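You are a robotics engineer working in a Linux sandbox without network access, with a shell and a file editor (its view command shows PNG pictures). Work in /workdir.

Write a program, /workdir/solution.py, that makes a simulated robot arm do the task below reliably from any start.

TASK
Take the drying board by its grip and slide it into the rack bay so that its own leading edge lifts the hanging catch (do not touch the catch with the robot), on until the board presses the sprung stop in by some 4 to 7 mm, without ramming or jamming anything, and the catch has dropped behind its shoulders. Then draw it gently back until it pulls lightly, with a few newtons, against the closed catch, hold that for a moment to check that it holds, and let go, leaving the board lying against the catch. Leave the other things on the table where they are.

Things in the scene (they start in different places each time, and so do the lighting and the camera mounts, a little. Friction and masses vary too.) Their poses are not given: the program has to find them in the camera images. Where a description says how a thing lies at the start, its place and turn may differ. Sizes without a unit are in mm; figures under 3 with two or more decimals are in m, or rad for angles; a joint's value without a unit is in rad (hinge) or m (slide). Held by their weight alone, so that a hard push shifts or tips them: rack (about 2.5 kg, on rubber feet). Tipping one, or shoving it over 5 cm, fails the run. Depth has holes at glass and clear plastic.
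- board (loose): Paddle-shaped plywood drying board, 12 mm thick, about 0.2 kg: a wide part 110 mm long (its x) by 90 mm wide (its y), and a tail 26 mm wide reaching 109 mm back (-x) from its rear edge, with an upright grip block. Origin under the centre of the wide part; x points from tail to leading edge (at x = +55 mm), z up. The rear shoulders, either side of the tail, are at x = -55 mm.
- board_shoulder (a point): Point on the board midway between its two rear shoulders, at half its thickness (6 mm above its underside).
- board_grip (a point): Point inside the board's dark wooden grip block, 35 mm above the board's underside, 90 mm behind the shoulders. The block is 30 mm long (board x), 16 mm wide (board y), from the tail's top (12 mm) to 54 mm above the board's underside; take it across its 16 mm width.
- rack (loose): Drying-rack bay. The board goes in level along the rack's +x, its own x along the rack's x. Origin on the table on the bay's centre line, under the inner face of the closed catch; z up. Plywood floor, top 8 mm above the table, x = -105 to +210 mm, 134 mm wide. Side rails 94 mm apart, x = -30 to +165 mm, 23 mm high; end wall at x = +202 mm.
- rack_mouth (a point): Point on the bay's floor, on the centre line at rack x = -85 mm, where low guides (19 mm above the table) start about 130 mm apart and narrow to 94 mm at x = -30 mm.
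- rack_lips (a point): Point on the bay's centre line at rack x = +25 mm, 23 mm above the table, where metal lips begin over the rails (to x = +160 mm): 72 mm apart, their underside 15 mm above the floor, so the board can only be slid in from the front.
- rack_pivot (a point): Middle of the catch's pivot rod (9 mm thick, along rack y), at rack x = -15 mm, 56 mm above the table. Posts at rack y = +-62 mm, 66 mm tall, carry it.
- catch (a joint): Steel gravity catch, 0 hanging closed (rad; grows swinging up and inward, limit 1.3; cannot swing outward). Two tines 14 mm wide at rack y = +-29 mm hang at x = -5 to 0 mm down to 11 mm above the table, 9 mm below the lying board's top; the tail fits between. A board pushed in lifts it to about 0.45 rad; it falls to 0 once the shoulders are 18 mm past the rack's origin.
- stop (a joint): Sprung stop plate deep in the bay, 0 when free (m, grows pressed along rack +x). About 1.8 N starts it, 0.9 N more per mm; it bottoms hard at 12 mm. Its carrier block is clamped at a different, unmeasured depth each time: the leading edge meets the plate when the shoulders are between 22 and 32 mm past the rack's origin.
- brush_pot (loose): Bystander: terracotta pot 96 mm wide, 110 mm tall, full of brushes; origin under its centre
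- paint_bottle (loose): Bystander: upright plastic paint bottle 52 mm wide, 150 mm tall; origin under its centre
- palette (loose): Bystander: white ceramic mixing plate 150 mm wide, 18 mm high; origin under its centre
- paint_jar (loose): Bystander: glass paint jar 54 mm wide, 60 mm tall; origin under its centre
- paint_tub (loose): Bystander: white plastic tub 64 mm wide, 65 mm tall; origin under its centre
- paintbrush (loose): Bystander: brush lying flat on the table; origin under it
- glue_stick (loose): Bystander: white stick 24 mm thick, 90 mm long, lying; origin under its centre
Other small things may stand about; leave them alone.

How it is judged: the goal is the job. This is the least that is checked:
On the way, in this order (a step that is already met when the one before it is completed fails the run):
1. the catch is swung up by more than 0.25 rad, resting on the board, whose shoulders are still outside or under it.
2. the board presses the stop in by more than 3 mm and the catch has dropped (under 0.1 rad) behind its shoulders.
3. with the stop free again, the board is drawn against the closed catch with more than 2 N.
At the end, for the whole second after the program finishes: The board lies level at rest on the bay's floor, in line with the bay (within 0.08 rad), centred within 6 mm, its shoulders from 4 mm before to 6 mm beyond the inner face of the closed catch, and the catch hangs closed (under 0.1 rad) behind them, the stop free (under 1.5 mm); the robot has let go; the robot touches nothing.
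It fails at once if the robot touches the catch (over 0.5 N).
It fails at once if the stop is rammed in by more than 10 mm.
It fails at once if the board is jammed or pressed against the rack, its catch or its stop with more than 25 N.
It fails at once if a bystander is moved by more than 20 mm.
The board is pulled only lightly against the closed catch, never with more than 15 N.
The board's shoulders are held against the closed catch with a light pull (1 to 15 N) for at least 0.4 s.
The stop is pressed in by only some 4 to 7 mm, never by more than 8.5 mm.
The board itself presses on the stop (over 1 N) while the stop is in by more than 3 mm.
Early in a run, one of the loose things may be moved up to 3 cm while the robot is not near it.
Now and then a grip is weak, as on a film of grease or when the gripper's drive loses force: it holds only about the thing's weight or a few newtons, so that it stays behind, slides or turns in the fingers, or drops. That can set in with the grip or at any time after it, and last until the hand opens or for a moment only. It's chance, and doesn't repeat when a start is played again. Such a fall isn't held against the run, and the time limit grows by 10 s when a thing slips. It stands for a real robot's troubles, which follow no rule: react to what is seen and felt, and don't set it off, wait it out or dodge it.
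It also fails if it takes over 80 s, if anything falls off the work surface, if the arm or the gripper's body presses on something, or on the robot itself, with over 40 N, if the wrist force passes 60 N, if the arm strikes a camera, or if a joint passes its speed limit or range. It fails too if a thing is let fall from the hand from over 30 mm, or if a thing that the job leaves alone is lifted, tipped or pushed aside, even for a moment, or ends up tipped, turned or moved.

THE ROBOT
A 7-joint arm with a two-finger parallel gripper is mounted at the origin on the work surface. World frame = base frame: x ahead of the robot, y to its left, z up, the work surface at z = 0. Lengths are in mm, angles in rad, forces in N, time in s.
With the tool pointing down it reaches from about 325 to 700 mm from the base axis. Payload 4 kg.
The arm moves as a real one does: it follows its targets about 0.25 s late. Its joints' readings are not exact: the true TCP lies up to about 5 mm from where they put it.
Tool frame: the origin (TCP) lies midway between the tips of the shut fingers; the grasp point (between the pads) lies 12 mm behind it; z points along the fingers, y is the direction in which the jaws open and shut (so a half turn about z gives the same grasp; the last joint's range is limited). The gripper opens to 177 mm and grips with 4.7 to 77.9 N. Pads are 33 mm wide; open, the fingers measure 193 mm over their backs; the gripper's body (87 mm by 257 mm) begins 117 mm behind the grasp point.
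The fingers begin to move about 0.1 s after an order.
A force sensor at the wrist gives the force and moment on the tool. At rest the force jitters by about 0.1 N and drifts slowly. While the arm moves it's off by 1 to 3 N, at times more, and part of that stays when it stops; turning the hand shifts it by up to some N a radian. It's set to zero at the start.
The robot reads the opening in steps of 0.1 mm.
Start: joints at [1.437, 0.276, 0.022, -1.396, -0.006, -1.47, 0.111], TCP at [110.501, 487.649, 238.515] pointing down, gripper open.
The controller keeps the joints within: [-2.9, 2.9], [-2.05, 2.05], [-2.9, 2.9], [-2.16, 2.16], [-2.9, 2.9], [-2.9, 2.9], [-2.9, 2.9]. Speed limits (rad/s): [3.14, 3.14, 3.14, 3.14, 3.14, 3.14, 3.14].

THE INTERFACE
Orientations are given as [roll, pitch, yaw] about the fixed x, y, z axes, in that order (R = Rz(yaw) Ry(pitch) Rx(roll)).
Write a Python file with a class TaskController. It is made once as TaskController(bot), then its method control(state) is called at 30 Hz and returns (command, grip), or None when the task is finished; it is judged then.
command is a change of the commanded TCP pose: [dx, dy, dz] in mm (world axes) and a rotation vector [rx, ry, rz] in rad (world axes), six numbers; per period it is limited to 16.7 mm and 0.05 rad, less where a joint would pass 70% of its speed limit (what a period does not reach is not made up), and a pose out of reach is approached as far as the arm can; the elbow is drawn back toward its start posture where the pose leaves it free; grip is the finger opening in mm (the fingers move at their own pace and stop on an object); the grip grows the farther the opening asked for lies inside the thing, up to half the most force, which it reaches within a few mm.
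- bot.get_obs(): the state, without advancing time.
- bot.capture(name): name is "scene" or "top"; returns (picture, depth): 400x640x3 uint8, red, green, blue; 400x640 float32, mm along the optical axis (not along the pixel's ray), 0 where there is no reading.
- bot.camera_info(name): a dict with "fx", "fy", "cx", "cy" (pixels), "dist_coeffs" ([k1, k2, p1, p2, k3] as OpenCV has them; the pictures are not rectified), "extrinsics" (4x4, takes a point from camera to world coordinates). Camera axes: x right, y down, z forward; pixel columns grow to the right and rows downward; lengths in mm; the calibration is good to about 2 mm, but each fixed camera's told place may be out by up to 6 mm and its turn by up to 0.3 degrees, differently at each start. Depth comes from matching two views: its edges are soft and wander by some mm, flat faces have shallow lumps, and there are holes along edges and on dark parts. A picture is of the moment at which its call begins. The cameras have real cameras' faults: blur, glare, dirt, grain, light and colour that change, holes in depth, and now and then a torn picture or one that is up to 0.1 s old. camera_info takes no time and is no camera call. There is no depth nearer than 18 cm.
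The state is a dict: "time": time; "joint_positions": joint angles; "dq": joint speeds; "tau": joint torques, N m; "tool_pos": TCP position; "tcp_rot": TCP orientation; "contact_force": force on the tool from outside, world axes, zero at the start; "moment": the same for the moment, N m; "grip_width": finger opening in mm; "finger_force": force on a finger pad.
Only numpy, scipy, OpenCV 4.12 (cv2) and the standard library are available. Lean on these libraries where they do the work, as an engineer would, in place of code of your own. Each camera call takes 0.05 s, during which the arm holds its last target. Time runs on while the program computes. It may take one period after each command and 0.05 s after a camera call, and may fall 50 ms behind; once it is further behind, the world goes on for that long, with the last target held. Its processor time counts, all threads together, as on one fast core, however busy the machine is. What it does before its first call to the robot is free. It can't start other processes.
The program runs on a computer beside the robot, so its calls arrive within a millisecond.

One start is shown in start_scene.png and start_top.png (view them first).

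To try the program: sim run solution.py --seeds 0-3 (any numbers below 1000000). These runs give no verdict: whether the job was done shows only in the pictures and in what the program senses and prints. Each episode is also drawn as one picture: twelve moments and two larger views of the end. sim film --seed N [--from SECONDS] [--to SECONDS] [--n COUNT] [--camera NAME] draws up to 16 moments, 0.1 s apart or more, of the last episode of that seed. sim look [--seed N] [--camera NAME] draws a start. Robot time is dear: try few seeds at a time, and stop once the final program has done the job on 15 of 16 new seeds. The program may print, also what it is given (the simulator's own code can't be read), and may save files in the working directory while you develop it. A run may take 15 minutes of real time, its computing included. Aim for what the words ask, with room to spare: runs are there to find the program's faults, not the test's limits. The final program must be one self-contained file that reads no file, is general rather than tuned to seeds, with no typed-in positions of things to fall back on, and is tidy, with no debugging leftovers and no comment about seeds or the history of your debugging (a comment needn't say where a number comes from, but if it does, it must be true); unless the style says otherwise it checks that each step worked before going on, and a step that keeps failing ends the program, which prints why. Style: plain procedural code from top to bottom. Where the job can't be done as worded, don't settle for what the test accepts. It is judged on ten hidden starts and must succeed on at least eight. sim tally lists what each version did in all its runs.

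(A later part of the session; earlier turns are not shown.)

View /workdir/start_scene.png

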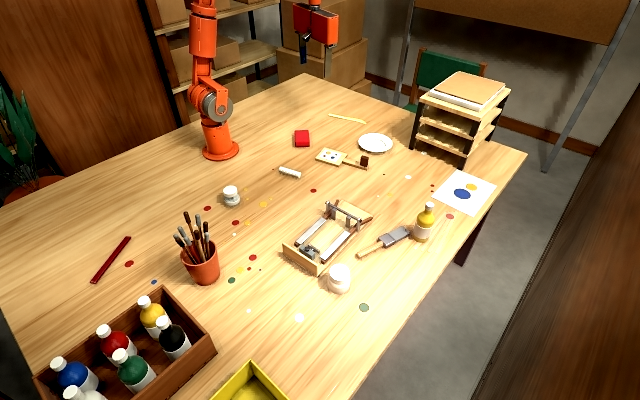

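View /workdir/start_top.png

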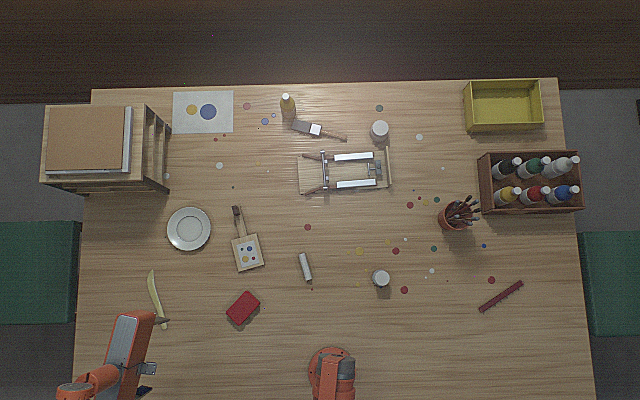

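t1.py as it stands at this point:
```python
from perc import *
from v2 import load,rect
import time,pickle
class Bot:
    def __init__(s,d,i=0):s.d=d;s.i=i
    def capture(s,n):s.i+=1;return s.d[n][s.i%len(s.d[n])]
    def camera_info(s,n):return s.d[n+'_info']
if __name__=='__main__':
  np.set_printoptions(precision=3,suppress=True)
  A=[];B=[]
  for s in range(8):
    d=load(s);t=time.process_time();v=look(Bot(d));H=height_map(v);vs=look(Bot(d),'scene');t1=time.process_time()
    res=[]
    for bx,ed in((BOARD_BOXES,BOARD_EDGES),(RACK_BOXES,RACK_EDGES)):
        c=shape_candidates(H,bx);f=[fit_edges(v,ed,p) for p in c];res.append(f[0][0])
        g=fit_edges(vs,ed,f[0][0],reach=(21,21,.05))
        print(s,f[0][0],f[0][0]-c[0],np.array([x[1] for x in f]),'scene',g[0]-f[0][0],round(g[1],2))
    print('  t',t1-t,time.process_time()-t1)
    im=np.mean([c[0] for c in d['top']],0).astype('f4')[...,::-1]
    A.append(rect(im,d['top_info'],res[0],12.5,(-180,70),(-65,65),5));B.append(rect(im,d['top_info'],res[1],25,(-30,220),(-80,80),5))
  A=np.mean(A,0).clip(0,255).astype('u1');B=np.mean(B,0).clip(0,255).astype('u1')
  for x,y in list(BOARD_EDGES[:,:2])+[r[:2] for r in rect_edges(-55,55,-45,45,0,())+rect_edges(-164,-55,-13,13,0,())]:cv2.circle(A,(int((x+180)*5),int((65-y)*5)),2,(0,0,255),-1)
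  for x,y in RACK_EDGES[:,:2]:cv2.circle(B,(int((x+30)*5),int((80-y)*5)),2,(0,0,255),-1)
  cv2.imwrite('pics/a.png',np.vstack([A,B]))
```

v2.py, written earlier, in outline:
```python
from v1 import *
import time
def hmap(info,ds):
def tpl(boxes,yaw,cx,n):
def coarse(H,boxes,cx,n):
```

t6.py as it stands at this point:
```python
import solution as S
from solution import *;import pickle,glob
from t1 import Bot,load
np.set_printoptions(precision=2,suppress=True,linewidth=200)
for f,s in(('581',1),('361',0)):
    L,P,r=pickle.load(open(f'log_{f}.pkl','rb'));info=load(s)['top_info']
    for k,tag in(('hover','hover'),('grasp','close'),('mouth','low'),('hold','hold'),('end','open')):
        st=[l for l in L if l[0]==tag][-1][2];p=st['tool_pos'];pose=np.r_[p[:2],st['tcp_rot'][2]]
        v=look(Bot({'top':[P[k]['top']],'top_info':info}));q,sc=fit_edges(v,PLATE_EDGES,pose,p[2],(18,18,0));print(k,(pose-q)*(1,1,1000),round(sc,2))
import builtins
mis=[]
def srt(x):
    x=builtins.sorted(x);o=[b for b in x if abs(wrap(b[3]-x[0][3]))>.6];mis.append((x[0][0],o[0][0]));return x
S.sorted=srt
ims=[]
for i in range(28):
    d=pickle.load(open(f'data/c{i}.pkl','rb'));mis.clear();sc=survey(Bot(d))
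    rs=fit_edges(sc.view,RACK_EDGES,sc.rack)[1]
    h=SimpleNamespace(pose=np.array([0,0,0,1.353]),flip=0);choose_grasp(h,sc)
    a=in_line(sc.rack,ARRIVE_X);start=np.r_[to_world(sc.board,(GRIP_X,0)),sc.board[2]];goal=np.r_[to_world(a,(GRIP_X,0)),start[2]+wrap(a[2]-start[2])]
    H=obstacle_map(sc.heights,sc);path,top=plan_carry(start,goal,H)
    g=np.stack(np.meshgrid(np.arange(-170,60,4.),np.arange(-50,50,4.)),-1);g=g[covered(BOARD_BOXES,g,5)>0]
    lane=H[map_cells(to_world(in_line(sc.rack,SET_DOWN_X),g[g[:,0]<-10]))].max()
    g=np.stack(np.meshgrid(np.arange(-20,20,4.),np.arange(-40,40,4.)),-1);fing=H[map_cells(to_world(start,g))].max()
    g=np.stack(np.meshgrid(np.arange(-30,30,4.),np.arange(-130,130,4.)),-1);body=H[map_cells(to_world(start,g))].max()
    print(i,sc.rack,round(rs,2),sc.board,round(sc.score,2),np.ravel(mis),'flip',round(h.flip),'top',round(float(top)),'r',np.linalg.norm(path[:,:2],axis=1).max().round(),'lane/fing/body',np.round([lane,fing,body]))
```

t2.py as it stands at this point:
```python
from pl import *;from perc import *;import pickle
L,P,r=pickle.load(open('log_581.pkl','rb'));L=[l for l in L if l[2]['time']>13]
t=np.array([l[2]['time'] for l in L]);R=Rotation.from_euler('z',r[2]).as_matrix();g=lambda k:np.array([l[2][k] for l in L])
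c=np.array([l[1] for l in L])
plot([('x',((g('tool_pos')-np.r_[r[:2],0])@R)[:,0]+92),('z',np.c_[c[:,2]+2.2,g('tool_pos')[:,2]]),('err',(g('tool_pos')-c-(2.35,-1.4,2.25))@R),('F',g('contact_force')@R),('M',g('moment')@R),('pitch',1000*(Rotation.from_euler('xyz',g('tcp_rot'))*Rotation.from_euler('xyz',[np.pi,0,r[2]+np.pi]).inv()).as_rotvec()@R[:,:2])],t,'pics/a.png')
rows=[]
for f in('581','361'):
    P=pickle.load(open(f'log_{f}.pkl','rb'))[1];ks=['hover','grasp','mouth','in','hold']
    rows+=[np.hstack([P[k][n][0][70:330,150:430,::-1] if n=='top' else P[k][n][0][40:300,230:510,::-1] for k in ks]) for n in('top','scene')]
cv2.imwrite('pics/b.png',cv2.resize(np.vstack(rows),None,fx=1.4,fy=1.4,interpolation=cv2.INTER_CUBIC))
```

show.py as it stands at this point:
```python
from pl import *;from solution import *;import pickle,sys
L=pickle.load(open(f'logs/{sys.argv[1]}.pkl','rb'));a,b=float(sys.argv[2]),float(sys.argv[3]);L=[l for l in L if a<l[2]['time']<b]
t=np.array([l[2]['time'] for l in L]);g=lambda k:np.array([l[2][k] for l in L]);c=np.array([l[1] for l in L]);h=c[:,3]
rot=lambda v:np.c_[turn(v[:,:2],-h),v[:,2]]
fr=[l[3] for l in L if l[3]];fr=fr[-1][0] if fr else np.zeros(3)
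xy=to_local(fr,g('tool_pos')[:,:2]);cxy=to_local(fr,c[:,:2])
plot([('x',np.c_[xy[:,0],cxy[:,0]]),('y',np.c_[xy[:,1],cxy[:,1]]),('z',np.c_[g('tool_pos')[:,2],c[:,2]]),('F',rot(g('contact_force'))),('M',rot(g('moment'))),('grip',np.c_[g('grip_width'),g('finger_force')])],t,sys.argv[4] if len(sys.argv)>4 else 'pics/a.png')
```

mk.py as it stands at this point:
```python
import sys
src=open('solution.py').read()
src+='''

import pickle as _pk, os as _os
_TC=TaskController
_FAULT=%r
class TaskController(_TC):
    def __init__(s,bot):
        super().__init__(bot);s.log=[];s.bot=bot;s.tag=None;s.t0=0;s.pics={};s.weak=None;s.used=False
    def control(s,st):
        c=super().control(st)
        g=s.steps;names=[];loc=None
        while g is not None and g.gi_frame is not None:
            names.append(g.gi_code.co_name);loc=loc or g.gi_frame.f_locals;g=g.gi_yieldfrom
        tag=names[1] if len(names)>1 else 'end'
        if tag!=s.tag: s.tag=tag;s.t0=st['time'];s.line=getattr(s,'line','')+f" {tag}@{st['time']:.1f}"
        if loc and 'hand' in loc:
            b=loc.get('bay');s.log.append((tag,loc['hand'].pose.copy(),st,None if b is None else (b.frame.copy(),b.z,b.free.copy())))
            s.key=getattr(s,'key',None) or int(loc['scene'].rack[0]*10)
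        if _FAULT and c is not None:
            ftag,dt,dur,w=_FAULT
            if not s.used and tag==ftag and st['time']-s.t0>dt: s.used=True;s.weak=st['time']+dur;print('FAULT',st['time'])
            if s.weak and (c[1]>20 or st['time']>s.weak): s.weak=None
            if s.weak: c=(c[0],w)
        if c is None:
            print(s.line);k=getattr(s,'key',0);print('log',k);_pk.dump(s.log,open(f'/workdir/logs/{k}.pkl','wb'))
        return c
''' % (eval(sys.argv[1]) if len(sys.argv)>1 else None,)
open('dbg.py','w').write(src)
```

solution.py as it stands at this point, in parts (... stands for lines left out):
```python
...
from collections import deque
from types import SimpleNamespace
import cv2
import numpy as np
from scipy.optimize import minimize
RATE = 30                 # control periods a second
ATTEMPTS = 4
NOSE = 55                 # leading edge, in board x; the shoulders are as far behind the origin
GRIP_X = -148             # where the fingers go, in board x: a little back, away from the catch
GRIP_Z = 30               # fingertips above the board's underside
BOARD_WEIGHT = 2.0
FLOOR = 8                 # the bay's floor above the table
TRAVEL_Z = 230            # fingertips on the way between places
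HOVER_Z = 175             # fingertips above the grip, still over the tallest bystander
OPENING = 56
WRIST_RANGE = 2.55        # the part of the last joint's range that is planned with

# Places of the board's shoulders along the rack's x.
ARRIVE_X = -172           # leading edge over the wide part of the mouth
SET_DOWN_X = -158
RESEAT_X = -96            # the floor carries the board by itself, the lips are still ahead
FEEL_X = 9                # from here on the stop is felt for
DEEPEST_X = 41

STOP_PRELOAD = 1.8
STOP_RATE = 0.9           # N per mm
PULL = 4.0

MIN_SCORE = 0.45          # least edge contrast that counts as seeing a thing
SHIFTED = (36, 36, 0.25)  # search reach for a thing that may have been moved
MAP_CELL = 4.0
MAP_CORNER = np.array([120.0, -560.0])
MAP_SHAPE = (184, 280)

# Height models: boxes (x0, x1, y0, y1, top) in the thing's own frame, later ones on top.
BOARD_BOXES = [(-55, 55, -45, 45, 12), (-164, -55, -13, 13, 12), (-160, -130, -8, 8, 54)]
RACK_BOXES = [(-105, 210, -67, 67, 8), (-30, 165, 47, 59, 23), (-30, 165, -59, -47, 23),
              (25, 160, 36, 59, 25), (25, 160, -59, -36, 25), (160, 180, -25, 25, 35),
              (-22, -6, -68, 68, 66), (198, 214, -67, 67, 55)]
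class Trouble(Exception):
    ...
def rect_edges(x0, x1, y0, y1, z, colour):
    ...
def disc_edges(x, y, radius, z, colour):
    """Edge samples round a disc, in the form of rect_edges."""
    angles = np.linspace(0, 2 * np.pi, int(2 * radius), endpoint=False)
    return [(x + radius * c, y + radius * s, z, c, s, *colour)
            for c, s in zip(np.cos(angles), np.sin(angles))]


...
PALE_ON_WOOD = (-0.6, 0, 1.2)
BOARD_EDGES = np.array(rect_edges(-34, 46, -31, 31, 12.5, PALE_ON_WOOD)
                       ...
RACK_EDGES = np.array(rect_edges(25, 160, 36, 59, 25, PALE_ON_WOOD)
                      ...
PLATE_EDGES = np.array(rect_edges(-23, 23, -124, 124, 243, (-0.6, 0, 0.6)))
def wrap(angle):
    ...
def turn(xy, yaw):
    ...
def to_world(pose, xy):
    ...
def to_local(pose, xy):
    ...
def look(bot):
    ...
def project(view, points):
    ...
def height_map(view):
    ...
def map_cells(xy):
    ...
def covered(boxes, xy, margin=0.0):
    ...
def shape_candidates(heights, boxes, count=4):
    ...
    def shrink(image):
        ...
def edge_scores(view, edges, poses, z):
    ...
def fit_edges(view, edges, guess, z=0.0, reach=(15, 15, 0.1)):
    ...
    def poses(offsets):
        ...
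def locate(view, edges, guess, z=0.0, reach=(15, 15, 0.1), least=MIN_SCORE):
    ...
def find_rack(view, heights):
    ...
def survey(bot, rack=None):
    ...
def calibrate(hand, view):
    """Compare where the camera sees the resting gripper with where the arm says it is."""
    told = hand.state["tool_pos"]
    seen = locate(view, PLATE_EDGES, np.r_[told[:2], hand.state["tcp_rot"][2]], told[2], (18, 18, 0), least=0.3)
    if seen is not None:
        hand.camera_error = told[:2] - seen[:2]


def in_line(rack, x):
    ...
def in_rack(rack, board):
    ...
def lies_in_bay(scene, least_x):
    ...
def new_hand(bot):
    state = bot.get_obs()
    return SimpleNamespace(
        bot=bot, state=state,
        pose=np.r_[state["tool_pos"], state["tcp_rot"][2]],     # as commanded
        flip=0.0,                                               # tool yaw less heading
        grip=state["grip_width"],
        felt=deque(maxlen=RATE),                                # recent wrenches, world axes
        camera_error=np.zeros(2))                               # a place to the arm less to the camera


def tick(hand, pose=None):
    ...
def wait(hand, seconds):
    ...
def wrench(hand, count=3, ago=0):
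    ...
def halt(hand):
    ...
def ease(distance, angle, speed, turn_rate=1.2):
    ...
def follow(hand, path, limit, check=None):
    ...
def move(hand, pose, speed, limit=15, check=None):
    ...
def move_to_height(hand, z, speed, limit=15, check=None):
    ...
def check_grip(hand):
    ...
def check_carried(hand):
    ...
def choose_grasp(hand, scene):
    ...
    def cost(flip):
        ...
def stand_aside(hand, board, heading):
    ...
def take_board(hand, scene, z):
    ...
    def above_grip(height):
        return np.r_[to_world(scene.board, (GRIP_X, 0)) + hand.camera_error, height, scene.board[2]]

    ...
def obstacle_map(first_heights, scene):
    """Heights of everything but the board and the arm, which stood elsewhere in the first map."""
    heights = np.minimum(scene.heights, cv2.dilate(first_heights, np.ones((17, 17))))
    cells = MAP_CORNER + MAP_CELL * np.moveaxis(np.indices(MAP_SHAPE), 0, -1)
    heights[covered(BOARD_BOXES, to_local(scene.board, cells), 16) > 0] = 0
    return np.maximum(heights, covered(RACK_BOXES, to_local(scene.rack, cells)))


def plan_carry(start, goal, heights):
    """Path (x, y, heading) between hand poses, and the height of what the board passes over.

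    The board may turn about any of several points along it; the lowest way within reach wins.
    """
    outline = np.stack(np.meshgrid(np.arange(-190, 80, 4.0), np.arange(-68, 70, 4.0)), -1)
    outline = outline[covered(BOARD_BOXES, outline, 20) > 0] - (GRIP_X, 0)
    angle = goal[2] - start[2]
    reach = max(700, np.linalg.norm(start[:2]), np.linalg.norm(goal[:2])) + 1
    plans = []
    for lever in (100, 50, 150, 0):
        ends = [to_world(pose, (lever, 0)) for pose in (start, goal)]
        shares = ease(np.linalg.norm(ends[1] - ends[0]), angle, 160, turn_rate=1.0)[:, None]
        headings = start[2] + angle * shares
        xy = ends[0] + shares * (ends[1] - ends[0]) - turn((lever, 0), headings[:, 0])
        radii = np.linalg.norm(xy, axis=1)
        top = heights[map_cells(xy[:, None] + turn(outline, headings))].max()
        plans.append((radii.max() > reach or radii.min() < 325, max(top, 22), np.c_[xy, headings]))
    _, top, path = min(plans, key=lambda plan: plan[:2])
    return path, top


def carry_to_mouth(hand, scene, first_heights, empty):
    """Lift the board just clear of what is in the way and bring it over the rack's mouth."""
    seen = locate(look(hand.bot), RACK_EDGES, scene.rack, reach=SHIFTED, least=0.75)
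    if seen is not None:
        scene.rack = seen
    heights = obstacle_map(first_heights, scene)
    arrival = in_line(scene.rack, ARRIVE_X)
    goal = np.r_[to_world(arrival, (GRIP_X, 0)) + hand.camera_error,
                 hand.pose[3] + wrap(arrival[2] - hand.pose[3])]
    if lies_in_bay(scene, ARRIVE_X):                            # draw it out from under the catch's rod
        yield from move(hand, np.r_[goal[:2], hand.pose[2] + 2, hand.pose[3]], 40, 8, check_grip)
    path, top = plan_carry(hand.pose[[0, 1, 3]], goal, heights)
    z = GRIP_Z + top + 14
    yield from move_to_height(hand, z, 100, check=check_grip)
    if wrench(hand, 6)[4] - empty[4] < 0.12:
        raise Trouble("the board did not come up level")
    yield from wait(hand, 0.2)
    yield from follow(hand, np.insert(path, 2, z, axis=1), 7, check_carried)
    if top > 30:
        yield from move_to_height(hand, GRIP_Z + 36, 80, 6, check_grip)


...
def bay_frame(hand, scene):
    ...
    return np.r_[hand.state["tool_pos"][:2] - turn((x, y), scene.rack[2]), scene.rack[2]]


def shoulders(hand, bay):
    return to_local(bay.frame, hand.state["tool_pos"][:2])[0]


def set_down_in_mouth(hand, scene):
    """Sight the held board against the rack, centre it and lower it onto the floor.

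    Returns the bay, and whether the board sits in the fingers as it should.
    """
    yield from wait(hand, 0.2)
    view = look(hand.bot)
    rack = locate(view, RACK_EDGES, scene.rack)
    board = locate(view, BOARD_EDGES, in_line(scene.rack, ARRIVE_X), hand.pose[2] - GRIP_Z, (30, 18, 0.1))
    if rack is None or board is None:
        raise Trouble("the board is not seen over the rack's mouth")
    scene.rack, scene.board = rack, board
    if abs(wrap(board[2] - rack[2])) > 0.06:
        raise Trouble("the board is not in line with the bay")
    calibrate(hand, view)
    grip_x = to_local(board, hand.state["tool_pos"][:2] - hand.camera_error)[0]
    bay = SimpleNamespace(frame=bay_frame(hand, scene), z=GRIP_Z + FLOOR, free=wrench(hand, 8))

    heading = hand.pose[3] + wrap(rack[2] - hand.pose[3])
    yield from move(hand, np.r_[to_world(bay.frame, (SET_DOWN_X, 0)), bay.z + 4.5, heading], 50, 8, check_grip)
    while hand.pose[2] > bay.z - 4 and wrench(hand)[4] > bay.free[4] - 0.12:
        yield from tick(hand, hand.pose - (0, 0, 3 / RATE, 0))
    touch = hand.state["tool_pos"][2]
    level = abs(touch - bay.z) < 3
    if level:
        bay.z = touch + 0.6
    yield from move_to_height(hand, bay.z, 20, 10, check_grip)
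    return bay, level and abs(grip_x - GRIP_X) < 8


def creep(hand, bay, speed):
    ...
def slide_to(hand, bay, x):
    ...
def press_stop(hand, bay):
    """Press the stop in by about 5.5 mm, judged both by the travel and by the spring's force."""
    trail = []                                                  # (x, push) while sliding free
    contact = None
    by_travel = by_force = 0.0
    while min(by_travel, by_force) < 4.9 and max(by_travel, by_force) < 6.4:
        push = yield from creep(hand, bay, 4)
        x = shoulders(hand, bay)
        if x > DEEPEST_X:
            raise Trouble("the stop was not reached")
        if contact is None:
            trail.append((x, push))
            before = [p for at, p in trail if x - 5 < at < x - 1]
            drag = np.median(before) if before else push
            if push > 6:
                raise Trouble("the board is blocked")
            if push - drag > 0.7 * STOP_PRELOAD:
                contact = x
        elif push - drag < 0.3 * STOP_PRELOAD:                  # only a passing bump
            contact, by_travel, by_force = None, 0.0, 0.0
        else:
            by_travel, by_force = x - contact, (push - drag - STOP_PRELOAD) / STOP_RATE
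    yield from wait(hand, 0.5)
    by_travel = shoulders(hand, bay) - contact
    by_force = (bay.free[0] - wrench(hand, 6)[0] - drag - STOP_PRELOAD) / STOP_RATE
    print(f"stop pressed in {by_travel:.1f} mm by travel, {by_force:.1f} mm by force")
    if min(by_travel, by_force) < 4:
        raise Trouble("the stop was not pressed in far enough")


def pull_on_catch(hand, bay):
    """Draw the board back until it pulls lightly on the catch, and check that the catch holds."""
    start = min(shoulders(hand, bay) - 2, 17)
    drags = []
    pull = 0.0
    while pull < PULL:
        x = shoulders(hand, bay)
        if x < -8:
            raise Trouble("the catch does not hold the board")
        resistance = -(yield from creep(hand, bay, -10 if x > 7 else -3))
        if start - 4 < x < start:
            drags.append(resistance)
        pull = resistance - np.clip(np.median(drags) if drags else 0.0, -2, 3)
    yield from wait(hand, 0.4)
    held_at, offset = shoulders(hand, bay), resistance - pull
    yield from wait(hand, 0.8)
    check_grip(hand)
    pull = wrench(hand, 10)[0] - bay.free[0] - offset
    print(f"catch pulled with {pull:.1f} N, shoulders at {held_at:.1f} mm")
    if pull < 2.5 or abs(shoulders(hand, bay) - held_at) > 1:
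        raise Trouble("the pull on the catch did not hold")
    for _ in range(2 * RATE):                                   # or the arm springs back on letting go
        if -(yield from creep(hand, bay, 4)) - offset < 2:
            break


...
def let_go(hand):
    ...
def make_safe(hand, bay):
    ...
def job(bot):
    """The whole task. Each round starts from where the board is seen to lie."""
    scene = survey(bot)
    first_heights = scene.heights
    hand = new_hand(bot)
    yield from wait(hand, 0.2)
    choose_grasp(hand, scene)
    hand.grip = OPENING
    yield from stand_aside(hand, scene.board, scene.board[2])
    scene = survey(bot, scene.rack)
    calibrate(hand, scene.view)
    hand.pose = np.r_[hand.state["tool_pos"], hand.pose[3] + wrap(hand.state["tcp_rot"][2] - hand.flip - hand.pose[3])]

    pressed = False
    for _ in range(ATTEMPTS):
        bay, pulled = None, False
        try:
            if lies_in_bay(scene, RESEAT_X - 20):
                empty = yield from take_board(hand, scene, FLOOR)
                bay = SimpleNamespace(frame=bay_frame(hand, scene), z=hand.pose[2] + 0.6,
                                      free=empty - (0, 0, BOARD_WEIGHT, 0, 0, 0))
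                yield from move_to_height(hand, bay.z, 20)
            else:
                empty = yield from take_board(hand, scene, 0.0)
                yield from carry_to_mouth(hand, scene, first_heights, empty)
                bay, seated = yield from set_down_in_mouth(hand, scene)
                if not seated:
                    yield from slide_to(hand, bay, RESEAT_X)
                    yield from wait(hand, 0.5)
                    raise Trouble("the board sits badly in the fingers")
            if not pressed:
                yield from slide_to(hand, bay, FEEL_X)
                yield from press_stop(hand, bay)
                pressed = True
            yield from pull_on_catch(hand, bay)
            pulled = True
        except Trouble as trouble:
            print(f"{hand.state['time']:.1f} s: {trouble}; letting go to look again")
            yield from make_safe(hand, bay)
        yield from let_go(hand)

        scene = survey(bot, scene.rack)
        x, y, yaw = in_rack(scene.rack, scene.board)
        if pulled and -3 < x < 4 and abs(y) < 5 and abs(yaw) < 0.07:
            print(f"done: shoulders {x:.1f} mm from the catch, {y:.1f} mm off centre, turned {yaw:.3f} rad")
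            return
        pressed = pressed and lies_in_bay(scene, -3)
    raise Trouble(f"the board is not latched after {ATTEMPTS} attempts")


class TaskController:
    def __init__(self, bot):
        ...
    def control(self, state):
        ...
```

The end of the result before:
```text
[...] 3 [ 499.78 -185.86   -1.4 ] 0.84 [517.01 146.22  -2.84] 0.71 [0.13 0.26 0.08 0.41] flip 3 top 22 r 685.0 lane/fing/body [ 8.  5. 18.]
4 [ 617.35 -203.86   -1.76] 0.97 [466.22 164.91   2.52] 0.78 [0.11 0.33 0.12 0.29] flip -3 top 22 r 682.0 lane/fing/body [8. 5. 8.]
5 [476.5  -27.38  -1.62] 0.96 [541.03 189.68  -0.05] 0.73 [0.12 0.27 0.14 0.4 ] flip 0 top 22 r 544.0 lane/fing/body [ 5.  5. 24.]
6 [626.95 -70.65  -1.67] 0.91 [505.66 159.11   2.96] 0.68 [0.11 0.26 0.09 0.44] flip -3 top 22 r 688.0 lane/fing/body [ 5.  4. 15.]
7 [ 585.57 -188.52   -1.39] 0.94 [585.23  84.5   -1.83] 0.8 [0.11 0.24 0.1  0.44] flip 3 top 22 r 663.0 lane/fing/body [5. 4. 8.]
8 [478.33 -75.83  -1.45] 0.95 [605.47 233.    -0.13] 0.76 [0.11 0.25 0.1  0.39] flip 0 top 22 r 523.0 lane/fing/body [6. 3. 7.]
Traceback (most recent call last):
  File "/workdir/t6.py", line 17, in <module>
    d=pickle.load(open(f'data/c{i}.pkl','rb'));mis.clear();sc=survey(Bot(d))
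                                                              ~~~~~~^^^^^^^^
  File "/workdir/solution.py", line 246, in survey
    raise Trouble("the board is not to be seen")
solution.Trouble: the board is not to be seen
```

```bash
cd /workdir; sed -i 's/mis.clear();sc=survey(Bot(d))/mis.clear();S.MIN_SCORE=0.1;sc=survey(Bot(d))/' t6.py; OMP_NUM_THREADS=1 python3 t6.py | tail -19; cat > t7.py <<'E'
from solution import *;import pickle,solution as S
from t1 import Bot
from v2 import rect
S.MIN_SCORE=.1;A=[]
for i in range(28):
    d=pickle.load(open(f'data/c{i}.pkl','rb'));sc=survey(Bot(d));im=np.median([c[0] for c in d['top'][1:]],0).astype('u1')[...,::-1].copy()
    a=rect(im,d['top_info'],sc.rack,15,(-330,220),(-110,110),.8).copy()
    for x0,x1,y0,y1,_ in BOARD_BOXES:cv2.rectangle(a,(int((x0-103+330)*.8),int((110-y0)*.8)),(int((x1-103+330)*.8),int((110-y1)*.8)),(0,0,255),1)
    cv2.putText(a,f'{i} {sc.score:.2f}',(5,15),0,.5,(255,0,0),2);A.append(a)
    if i==9: cv2.imwrite('pics/b.png',cv2.resize(np.hstack([c[0][100:300,150:400,::-1] for c in d['top'][:2]]),None,fx=3,fy=3))
cv2.imwrite('pics/a.png',np.vstack([np.hstack(A[i:i+4]) for i in range(0,28,4)]))
E
OMP_NUM_THREADS=1 python3 t7.py
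```

View /workdir/pics/a.png

View /workdir/pics/b.png

```text
9 [ 631.   -150.52   -1.45] 0.8 [647.23 198.82   1.36] 0.41 [0.14 0.27 0.11 0.33] flip 0 top 22 r 618.0 lane/fing/body [ 7.  5. 23.]
10 [ 613.44 -105.36   -1.78] 0.77 [431.64 209.92   1.77] 0.44 [0.12 0.27 0.1  0.37] flip -3 top 22 r 691.0 lane/fing/body [6. 5. 8.]
11 [ 584.12 -144.95   -1.73] 0.94 [431.99 160.24  -1.57] 0.7 [0.13 0.51 0.07 0.31] flip 3 top 26 r 636.0 lane/fing/body [9. 5. 7.]
12 [503.98  -4.69  -1.5 ] 0.85 [397.84 237.44  -2.76] 0.62 [0.11 0.27 0.14 0.38] flip 3 top 26 r 615.0 lane/fing/body [8. 6. 8.]
13 [ 612.   -161.72   -1.61] 0.89 [407.06 180.04   2.37] 0.76 [0.14 0.27 0.12 0.38] flip -3 top 23 r 668.0 lane/fing/body [11.  3.  6.]
14 [ 627.18 -130.8    -1.64] 0.9 [506.91 196.88   1.72] 0.8 [0.13 0.27 0.13 0.44] flip -3 top 26 r 695.0 lane/fing/body [11.  3. 11.]
15 [ 576.98 -105.03   -1.76] 0.93 [485.07 358.59   2.13] 0.8 [0.1  0.45 0.09 0.33] flip -3 top 22 r 691.0 lane/fing/body [6. 6. 8.]
16 [434.11  11.44  -1.64] 0.84 [627.56 208.92  -0.27] 0.77 [0.12 0.25 0.15 0.38] flip 3 top 22 r 545.0 lane/fing/body [5. 4. 9.]
17 [ 604.06 -113.51   -1.63] 0.88 [465.88 221.84  -1.06] 0.77 [0.14 0.27 0.07 0.39] flip 3 top 22 r 638.0 lane/fing/body [ 8.  3. 19.]
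18 [ 461.11 -141.26   -1.76] 0.79 [623.14 286.1   -0.16] 0.65 [0.12 0.47 0.12 0.42] flip 0 top 22 r 568.0 lane/fing/body [11.  4.  8.]
19 [ 536.34 -168.84   -1.76] 0.93 [602.09 211.47  -1.23] 0.73 [0.11 0.49 0.12 0.39] flip 3 top 24 r 655.0 lane/fing/body [6. 5. 8.]
20 [ 592.42 -197.84   -1.75] 0.8 [493.01 344.18   2.96] 0.72 [0.14 0.29 0.12 0.36] flip -3 top 22 r 713.0 lane/fing/body [5. 9. 9.]
21 [ 552.87 -119.96   -1.5 ] 0.86 [572.16 363.5    1.87] 0.74 [0.15 0.4  0.11 0.32] flip -3 top 22 r 696.0 lane/fing/body [5. 6. 7.]
22 [655.03 -65.63  -1.51] 0.89 [591.69 184.49   1.13] 0.72 [0.17 0.3  0.09 0.38] flip 0 top 23 r 670.0 lane/fing/body [ 7.  6. 23.]
23 [626.88 -35.43  -1.74] 0.93 [467.32 319.92  -1.78] 0.67 [0.14 0.29 0.1  0.4 ] flip 3 top 22 r 709.0 lane/fing/body [ 8.  7. 18.]
24 [ 441.96 -195.84   -1.69] 0.89 [562.57 227.05   2.23] 0.77 [0.13 0.26 0.1  0.39] flip -3 top 22 r 665.0 lane/fing/body [  8.   5. 152.]
25 [ 601.24 -204.76   -1.63] 0.92 [512.76 241.65  -0.68] 0.73 [0.16 0.3  0.12 0.42] flip 3 top 22 r 619.0 lane/fing/body [13.  4. 15.]
26 [ 461.46 -132.08   -1.58] 0.9 [540.68 206.75   0.49] 0.79 [0.12 0.43 0.06 0.35] flip 0 top 22 r 483.0 lane/fing/body [6. 3. 7.]
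27 [448.15 -77.39  -1.65] 0.92 [593.59 208.1    2.02] 0.79 [0.11 0.27 0.13 0.43] flip -3 top 28 r 673.0 lane/fing/body [  9.   8. 145.]
```

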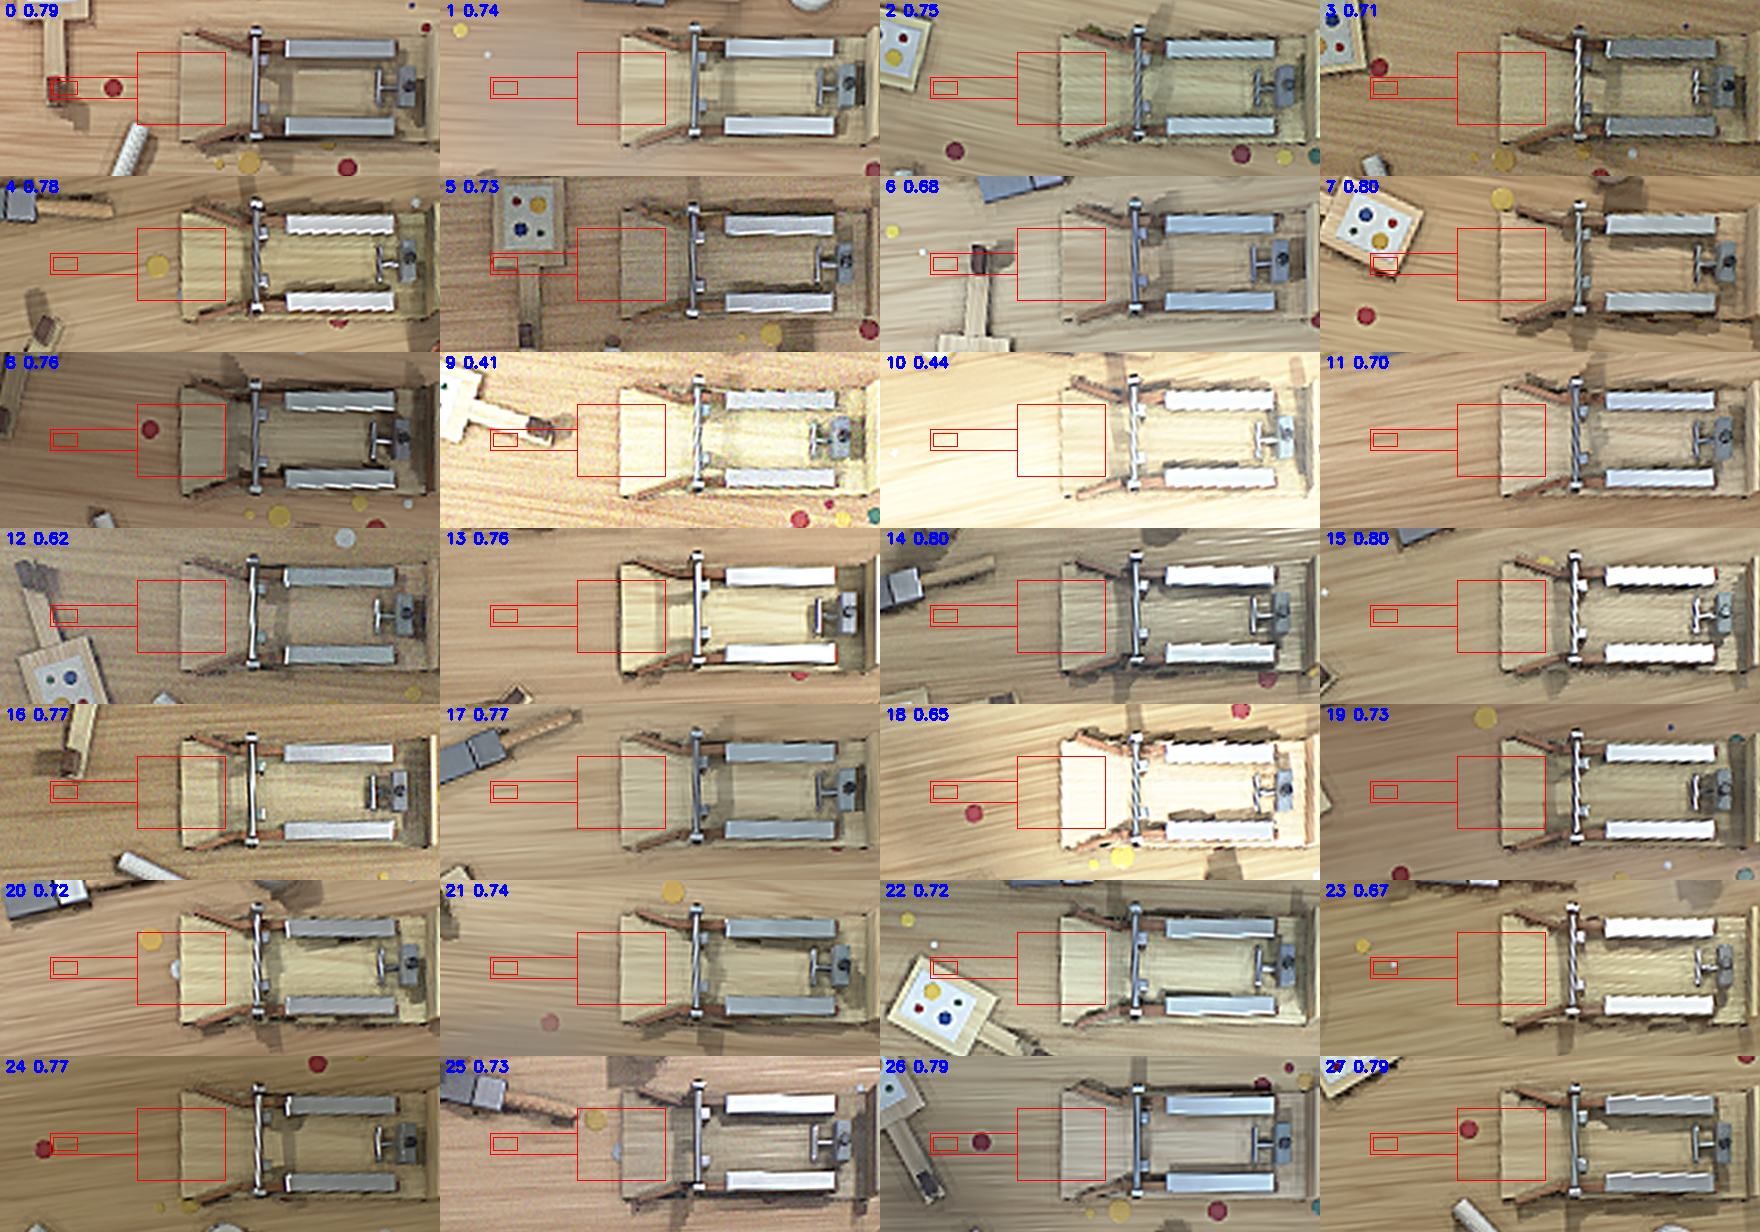

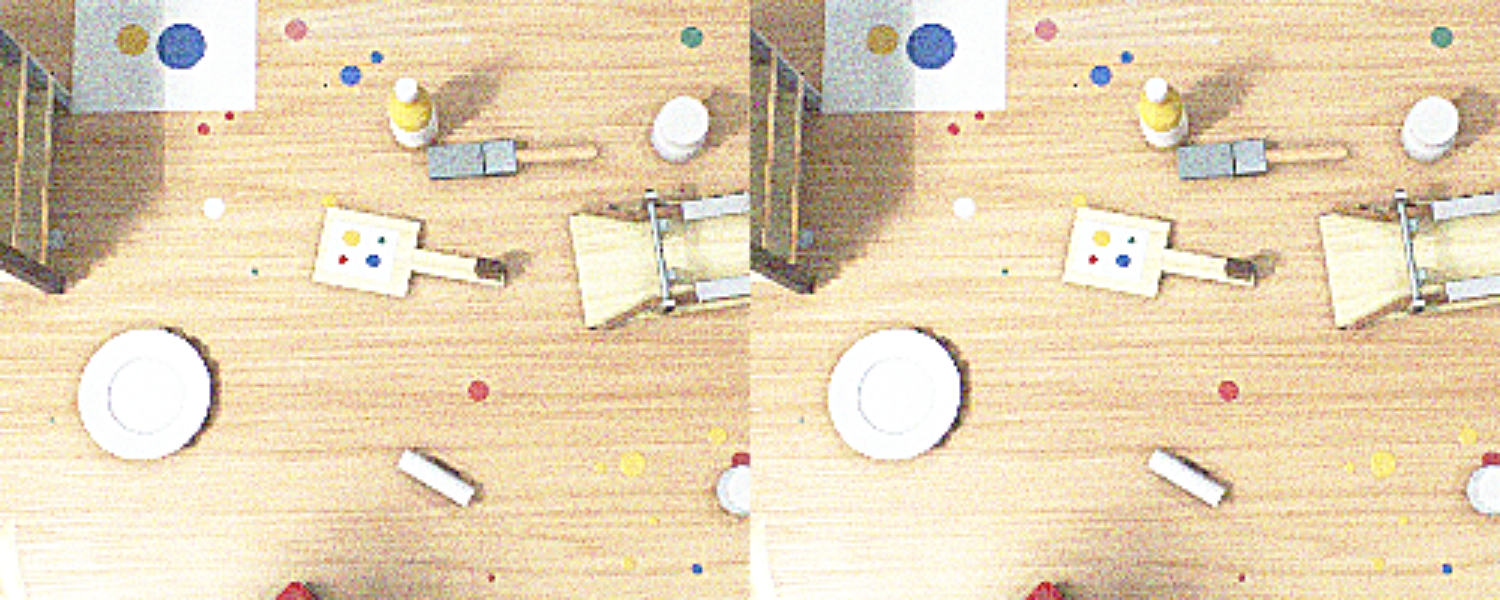

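```bash
cd /workdir; python3 - <<'E'
s=open('solution.py').read()
def rep(a,b):
    global s
    assert s.count(a)==1,(s.count(a),a)
    s=s.replace(a,b)
rep("int(2 * radius)","int(3.5 * radius)")
rep("MIN_SCORE = 0.45 ","MIN_SCORE = 0.36 ")
rep("SET_DOWN_X = -158\n","SET_DOWN_XS = (-158, -146, -134, -122)    # farther in if something lies beside the mouth\n")
rep('''    told = hand.state["tool_pos"]
    seen = locate(view, PLATE_EDGES, np.r_[told[:2], hand.state["tcp_rot"][2]], told[2], (18, 18, 0), least=0.3)
    if seen is not None:
        hand.camera_error = told[:2] - seen[:2]
''','''    x, y, z = hand.state["tool_pos"]
    told = np.array([x, y, hand.state["tcp_rot"][2]])
    seen = locate(view, PLATE_EDGES, told, z, (18, 18, 0), least=0.3)
    if seen is not None and abs(told[2] - seen[2]) < 0.035:
        hand.camera_error = told - seen


def grip_pose(hand, board):
    """Where the arm must go (x, y, heading) to hold a board that the camera sees at this pose."""
    return np.r_[to_world(board, (GRIP_X, 0)), board[2]] + hand.camera_error


def nearest_heading(hand, heading):
    return hand.pose[3] + wrap(heading - hand.pose[3])
''')
rep("camera_error=np.zeros(2))                               # a place to the arm less to the camera","camera_error=np.zeros(3))                               # a pose to the arm, less to the camera")
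rep("return np.r_[to_world(scene.board, (GRIP_X, 0)) + hand.camera_error, height, scene.board[2]]","return np.insert(grip_pose(hand, scene.board), 2, height)")
rep('''    heights = obstacle_map(first_heights, scene)
    arrival = in_line(scene.rack, ARRIVE_X)
    goal = np.r_[to_world(arrival, (GRIP_X, 0)) + hand.camera_error,
                 hand.pose[3] + wrap(arrival[2] - hand.pose[3])]
''','''    scene.obstacles = obstacle_map(first_heights, scene)
    goal = grip_pose(hand, in_line(scene.rack, ARRIVE_X))
    goal[2] = nearest_heading(hand, goal[2])
''')
rep("goal, heights)\n    z =","goal, scene.obstacles)\n    z =")
rep("[:2] - hand.camera_error)[0]","[:2] - hand.camera_error[:2])[0]")
rep('''    outline = np.stack(np.meshgrid(np.arange(-190, 80, 4.0), np.arange(-68, 70, 4.0)), -1)
    outline = outline[covered(BOARD_BOXES, outline, 20) > 0] - (GRIP_X, 0)
''','''    outline = footprint(20) - (GRIP_X, 0)
''')
rep("turn(outline, headings)","turn(under, headings)");rep("    outline = footprint","    under = footprint")
rep('''def plan_carry(''','''def footprint(margin):
    """Points under the board and a margin round it, in the board's frame."""
    grid = np.stack(np.meshgrid(np.arange(-190, 80, 3.0), np.arange(-69, 70, 3.0)), -1)
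    return grid[covered(BOARD_BOXES, grid, margin) > 0]


def plan_carry(''')
rep('''def set_down_in_mouth(''','''def set_down_x(scene):
    """The outermost place at which the part of the board that overhangs the rack is clear."""
    def things_under(x):
        under = footprint(5) + (x + NOSE, 0)
        overhang = to_world(scene.rack, under[under[:, 0] < -110])
        return max(np.sum(scene.obstacles[map_cells(overhang)] > 14), 2)

    return min(SET_DOWN_XS, key=things_under)


def set_down_in_mouth(''')
rep('''    heading = hand.pose[3] + wrap(rack[2] - hand.pose[3])
    yield from move(hand, np.r_[to_world(bay.frame, (SET_DOWN_X, 0)), bay.z + 4.5, heading], 50, 8, check_grip)
''','''    place = to_world(bay.frame, (set_down_x(scene), 0))
    heading = nearest_heading(hand, rack[2] + hand.camera_error[2])
    yield from move(hand, np.r_[place, GRIP_Z + 30, heading], 60, 8, check_grip)
    yield from move_to_height(hand, bay.z + 3.5, 45, 8, check_grip)
''')
rep('''    hand.pose = np.r_[hand.state["tool_pos"], hand.pose[3] + wrap(hand.state["tcp_rot"][2] - hand.flip - hand.pose[3])]
''','''    # The arm's first target is not quite its first reading; at rest here, the two agree.
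    hand.pose = np.r_[hand.state["tool_pos"], nearest_heading(hand, hand.state["tcp_rot"][2] - hand.flip)]
''')
rep("push = yield from creep(hand, bay, 4)","push = yield from creep(hand, bay, 4 if contact else 5.5)")
rep("-10 if x > 7 else -3","-13 if x > 8 else -4")
rep("FEEL_X = 9 ","FEEL_X = 11")
open('solution.py','w').write(s)
m=open('mk.py').read()
m=m.replace("print(s.line);","print(s.line);print('camerr',s.hand.camera_error.round(3));").replace("            b=loc.get","            s.hand=loc['hand'];b=loc.get")
m=m.replace("_TC=TaskController","""_TC=TaskController
_loc=locate;_SC=[]
def locate(view,edges,guess,z=0.0,reach=(15,15,.1),least=MIN_SCORE):
    p,sc=fit_edges(view,edges,guess,z,reach);n='B' if edges is BOARD_EDGES else 'R' if edges is RACK_EDGES else 'P'
    d=to_local(guess,p[:2]);_SC.append(f"{n}{sc:.2f}({d[0]:.1f},{d[1]:.1f},{1000*(p[2]-guess[2]):.0f})")
    return p if sc>=least else None""").replace("print(s.line);","print(s.line);print(*_SC);")
open('mk.py','w').write(m)
E
sed -i 's/SET_DOWN_X)/-158)/; s/^    print(i,/    sc.obstacles=H;print(i,set_down_x(sc),/' t6.py; OMP_NUM_THREADS=1 python3 t6.py | tail -28 | cut -c1-80;  python3 mk.py; sim run dbg.py --seeds 1-3; sim run dbg.py --seeds 9
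```

```text
0 -146 [ 481.06 -123.14   -1.53] 0.89 [611.97 147.77   0.06] 0.8 [0.12 0.37 0.12
1 -158 [641.06 -66.23  -1.54] 0.92 [361.46 280.25   2.82] 0.75 [0.15 0.3  0.12 0
2 -158 [ 591.88 -136.16   -1.37] 0.91 [581.13 198.01  -1.64] 0.76 [0.15 0.28 0.1
3 -158 [ 499.78 -185.86   -1.4 ] 0.84 [516.93 146.16  -2.84] 0.74 [0.13 0.26 0.0
4 -158 [ 617.35 -203.86   -1.76] 0.97 [466.27 164.92   2.51] 0.8 [0.11 0.33 0.12
5 -158 [476.5  -27.38  -1.62] 0.96 [541.14 189.74  -0.05] 0.75 [0.12 0.27 0.14 0
6 -158 [626.95 -70.65  -1.67] 0.91 [505.52 158.95   2.96] 0.71 [0.11 0.26 0.09 0
7 -158 [ 585.57 -188.52   -1.39] 0.94 [585.14  84.43  -1.83] 0.82 [0.11 0.24 0.1
8 -158 [478.33 -75.83  -1.45] 0.95 [605.58 233.18  -0.13] 0.77 [0.11 0.25 0.1  0
9 -158 [ 631.   -150.52   -1.45] 0.8 [647.31 198.72   1.36] 0.48 [0.14 0.27 0.11
10 -158 [ 613.44 -105.36   -1.78] 0.77 [431.81 210.1    1.76] 0.49 [0.12 0.27 0.
11 -158 [ 584.12 -144.95   -1.73] 0.94 [432.11 160.07  -1.57] 0.72 [0.13 0.51 0.
12 -158 [503.98  -4.69  -1.5 ] 0.85 [397.66 237.46  -2.76] 0.64 [0.11 0.27 0.14 
13 -158 [ 612.   -161.72   -1.61] 0.89 [407.   180.31   2.37] 0.78 [0.14 0.27 0.
14 -158 [ 627.18 -130.8    -1.64] 0.9 [506.83 196.88   1.72] 0.81 [0.13 0.27 0.1
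15 -158 [ 576.98 -105.03   -1.76] 0.93 [485.17 358.73   2.13] 0.8 [0.1  0.45 0.0
16 -158 [434.11  11.44  -1.64] 0.84 [627.69 209.06  -0.27] 0.79 [0.12 0.25 0.15 
17 -158 [ 604.06 -113.51   -1.63] 0.88 [465.91 221.78  -1.06] 0.79 [0.14 0.27 0.
18 -158 [ 461.11 -141.26   -1.76] 0.79 [623.32 286.14  -0.16] 0.68 [0.12 0.47 0.
19 -158 [ 536.34 -168.84   -1.76] 0.93 [602.07 211.49  -1.23] 0.75 [0.11 0.49 0.
20 -158 [ 592.42 -197.84   -1.75] 0.8 [492.81 344.19   2.96] 0.74 [0.14 0.29 0.1
21 -158 [ 552.87 -119.96   -1.5 ] 0.86 [572.19 363.71   1.87] 0.76 [0.15 0.4  0.
22 -158 [655.03 -65.63  -1.51] 0.89 [591.73 184.57   1.13] 0.75 [0.17 0.3  0.09 
23 -158 [626.88 -35.43  -1.74] 0.93 [467.12 320.03  -1.78] 0.69 [0.14 0.29 0.1  
24 -158 [ 441.96 -195.84   -1.69] 0.89 [562.45 226.97   2.22] 0.78 [0.13 0.26 0.
25 -158 [ 601.24 -204.76   -1.63] 0.92 [512.72 241.6   -0.68] 0.75 [0.16 0.3  0.
26 -158 [ 461.46 -132.08   -1.58] 0.9 [540.81 206.8    0.49] 0.81 [0.12 0.43 0.0
27 -158 [448.15 -77.39  -1.65] 0.92 [593.43 208.37   2.03] 0.8 [0.11 0.27 0.13 0
seed 1: ran (56.46 s, 4.33 s of it while the program computed)
  peaks (forces smoothed over 0.04 s; joint_speed as a share of its limit): {'wrist_N': 7.28, 'joint_speed': 0.32}
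  printed:
    10.6 s: the grip is weak; letting go to look again
    stop pressed in 5.6 mm by travel, 5.5 mm by force
    catch pulled with 5.5 N, shoulders at 1.5 mm
    done: shoulders 0.6 mm from the catch, 0.3 mm off centre, turned -0.011 rad
     wait@0.0 stand_aside@1.6 take_board@3.3 make_safe@10.6 let_go@11.8 take_board@15.6 carry_to_mouth@22.5 set_down_in_mouth@26.5 slide_to@31.2 press_stop@37.3 pull_on_catch@42.8 let_go@50.3 end@53.9
    R0.91(-0.0,0.0,0) P0.63(4.5,2.9,-7) P0.55(5.6,4.8,-12) B0.77(19.1,-7.6,-3) R0.90(-0.0,-0.0,0) P0.55(5.4,5.2,-15) B0.77(0.0,-0.1,0) R0.91(-0.0,0.0,-0) R0.91(0.0,0.0,0) B0.76(0.7,0.5,-5) P0.73(6.6,3.6,-5) R0.89(0.2,-0.5,4)
    camerr [ 4.907e+00 -5.689e+00  5.000e-03]
    log 5919
seed 2: ran (44.37 s, 3.0 s of it while the program computed)
  peaks (forces smoothed over 0.04 s; joint_speed as a share of its limit): {'wrist_N': 10.21, 'joint_speed': 0.31}
  printed:
    stop pressed in 5.7 mm by travel, 5.6 mm by force
    catch pulled with 8.8 N, shoulders at 0.3 mm
    done: shoulders 0.9 mm from the catch, -0.8 mm off centre, turned -0.003 rad
     wait@0.0 stand_aside@1.6 take_board@3.7 carry_to_mouth@10.8 set_down_in_mouth@15.1 slide_to@20.4 press_stop@26.5 pull_on_catch@31.3 let_go@38.8 end@42.2
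    R0.83(-24.9,13.8,2) P0.54(6.2,-4.0,-5) P0.63(6.6,-3.7,0) B0.77(0.0,-0.1,-1) R0.86(0.2,0.5,-2) R0.83(-0.0,-0.5,1) B0.73(2.1,-3.3,-16) P0.65(-2.6,-5.9,-8) R0.78(0.1,-0.1,1)
    camerr [-6.315  1.565  0.008]
    log 4997
seed 3: ran (46.17 s, 2.8 s of it while the program computed)
  peaks (forces smoothed over 0.04 s; joint_speed as a share of its limit): {'wrist_N': 10.86, 'joint_speed': 0.31}
  printed:
    stop pressed in 5.6 mm by travel, 5.6 mm by force
    catch pulled with 9.9 N, shoulders at 0.0 mm
    done: shoulders 0.3 mm from the catch, -0.7 mm off centre, turned -0.004 rad
     wait@0.0 stand_aside@1.5 take_board@4.0 carry_to_mouth@10.7 set_down_in_mouth@16.6 slide_to@22.2 press_stop@27.5 pull_on_catch@32.9 let_go@40.9 end@44.3
    R0.89(0.2,0.2,-1) P0.62(1.4,-5.8,-8) P0.51(0.4,-6.5,-1) B0.78(-19.9,1.8,0) R0.89(-0.4,-0.1,0) R0.89(0.0,0.0,0) B0.81(4.0,-0.9,-3) P0.67(6.6,2.0,-7) R0.83(0.3,-0.3,1)
    camerr [-2.262  6.542  0.007]
    log 4809
seed 1 drawn, picture: /workdir/pics/film_37_1.png
seed 2 drawn, picture: /workdir/pics/film_37_2.png
seed 3 drawn, picture: /workdir/pics/film_37_3.png
3 run
seed 9: ran (47.33 s, 4.06 s of it while the program computed)
  peaks (forces smoothed over 0.04 s; joint_speed as a share of its limit): {'wrist_N': 8.24, 'joint_speed': 0.35}
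  printed:
    stop pressed in 5.8 mm by travel, 5.3 mm by force
    catch pulled with 6.2 N, shoulders at 0.8 mm
    done: shoulders 0.7 mm from the catch, -0.9 mm off centre, turned -0.013 rad
     wait@0.0 stand_aside@2.1 take_board@4.1 carry_to_mouth@11.6 set_down_in_mouth@18.0 slide_to@23.6 press_stop@29.7 pull_on_catch@34.2 let_go@41.1 end@44.8
    R0.82(-0.2,0.0,-0) P0.45(0.9,-8.9,-9) P0.55(0.4,-6.8,-10) B0.48(0.1,0.0,10) R0.81(0.2,0.0,1) R0.81(0.0,0.0,0) B0.74(4.9,1.7,-9) P0.73(1.8,6.7,-8) R0.79(-0.1,-1.0,7)
    camerr [-6.834  0.966  0.008]
    log 6311
seed 9 drawn, picture: /workdir/pics/film_38_9.png
1 run
```

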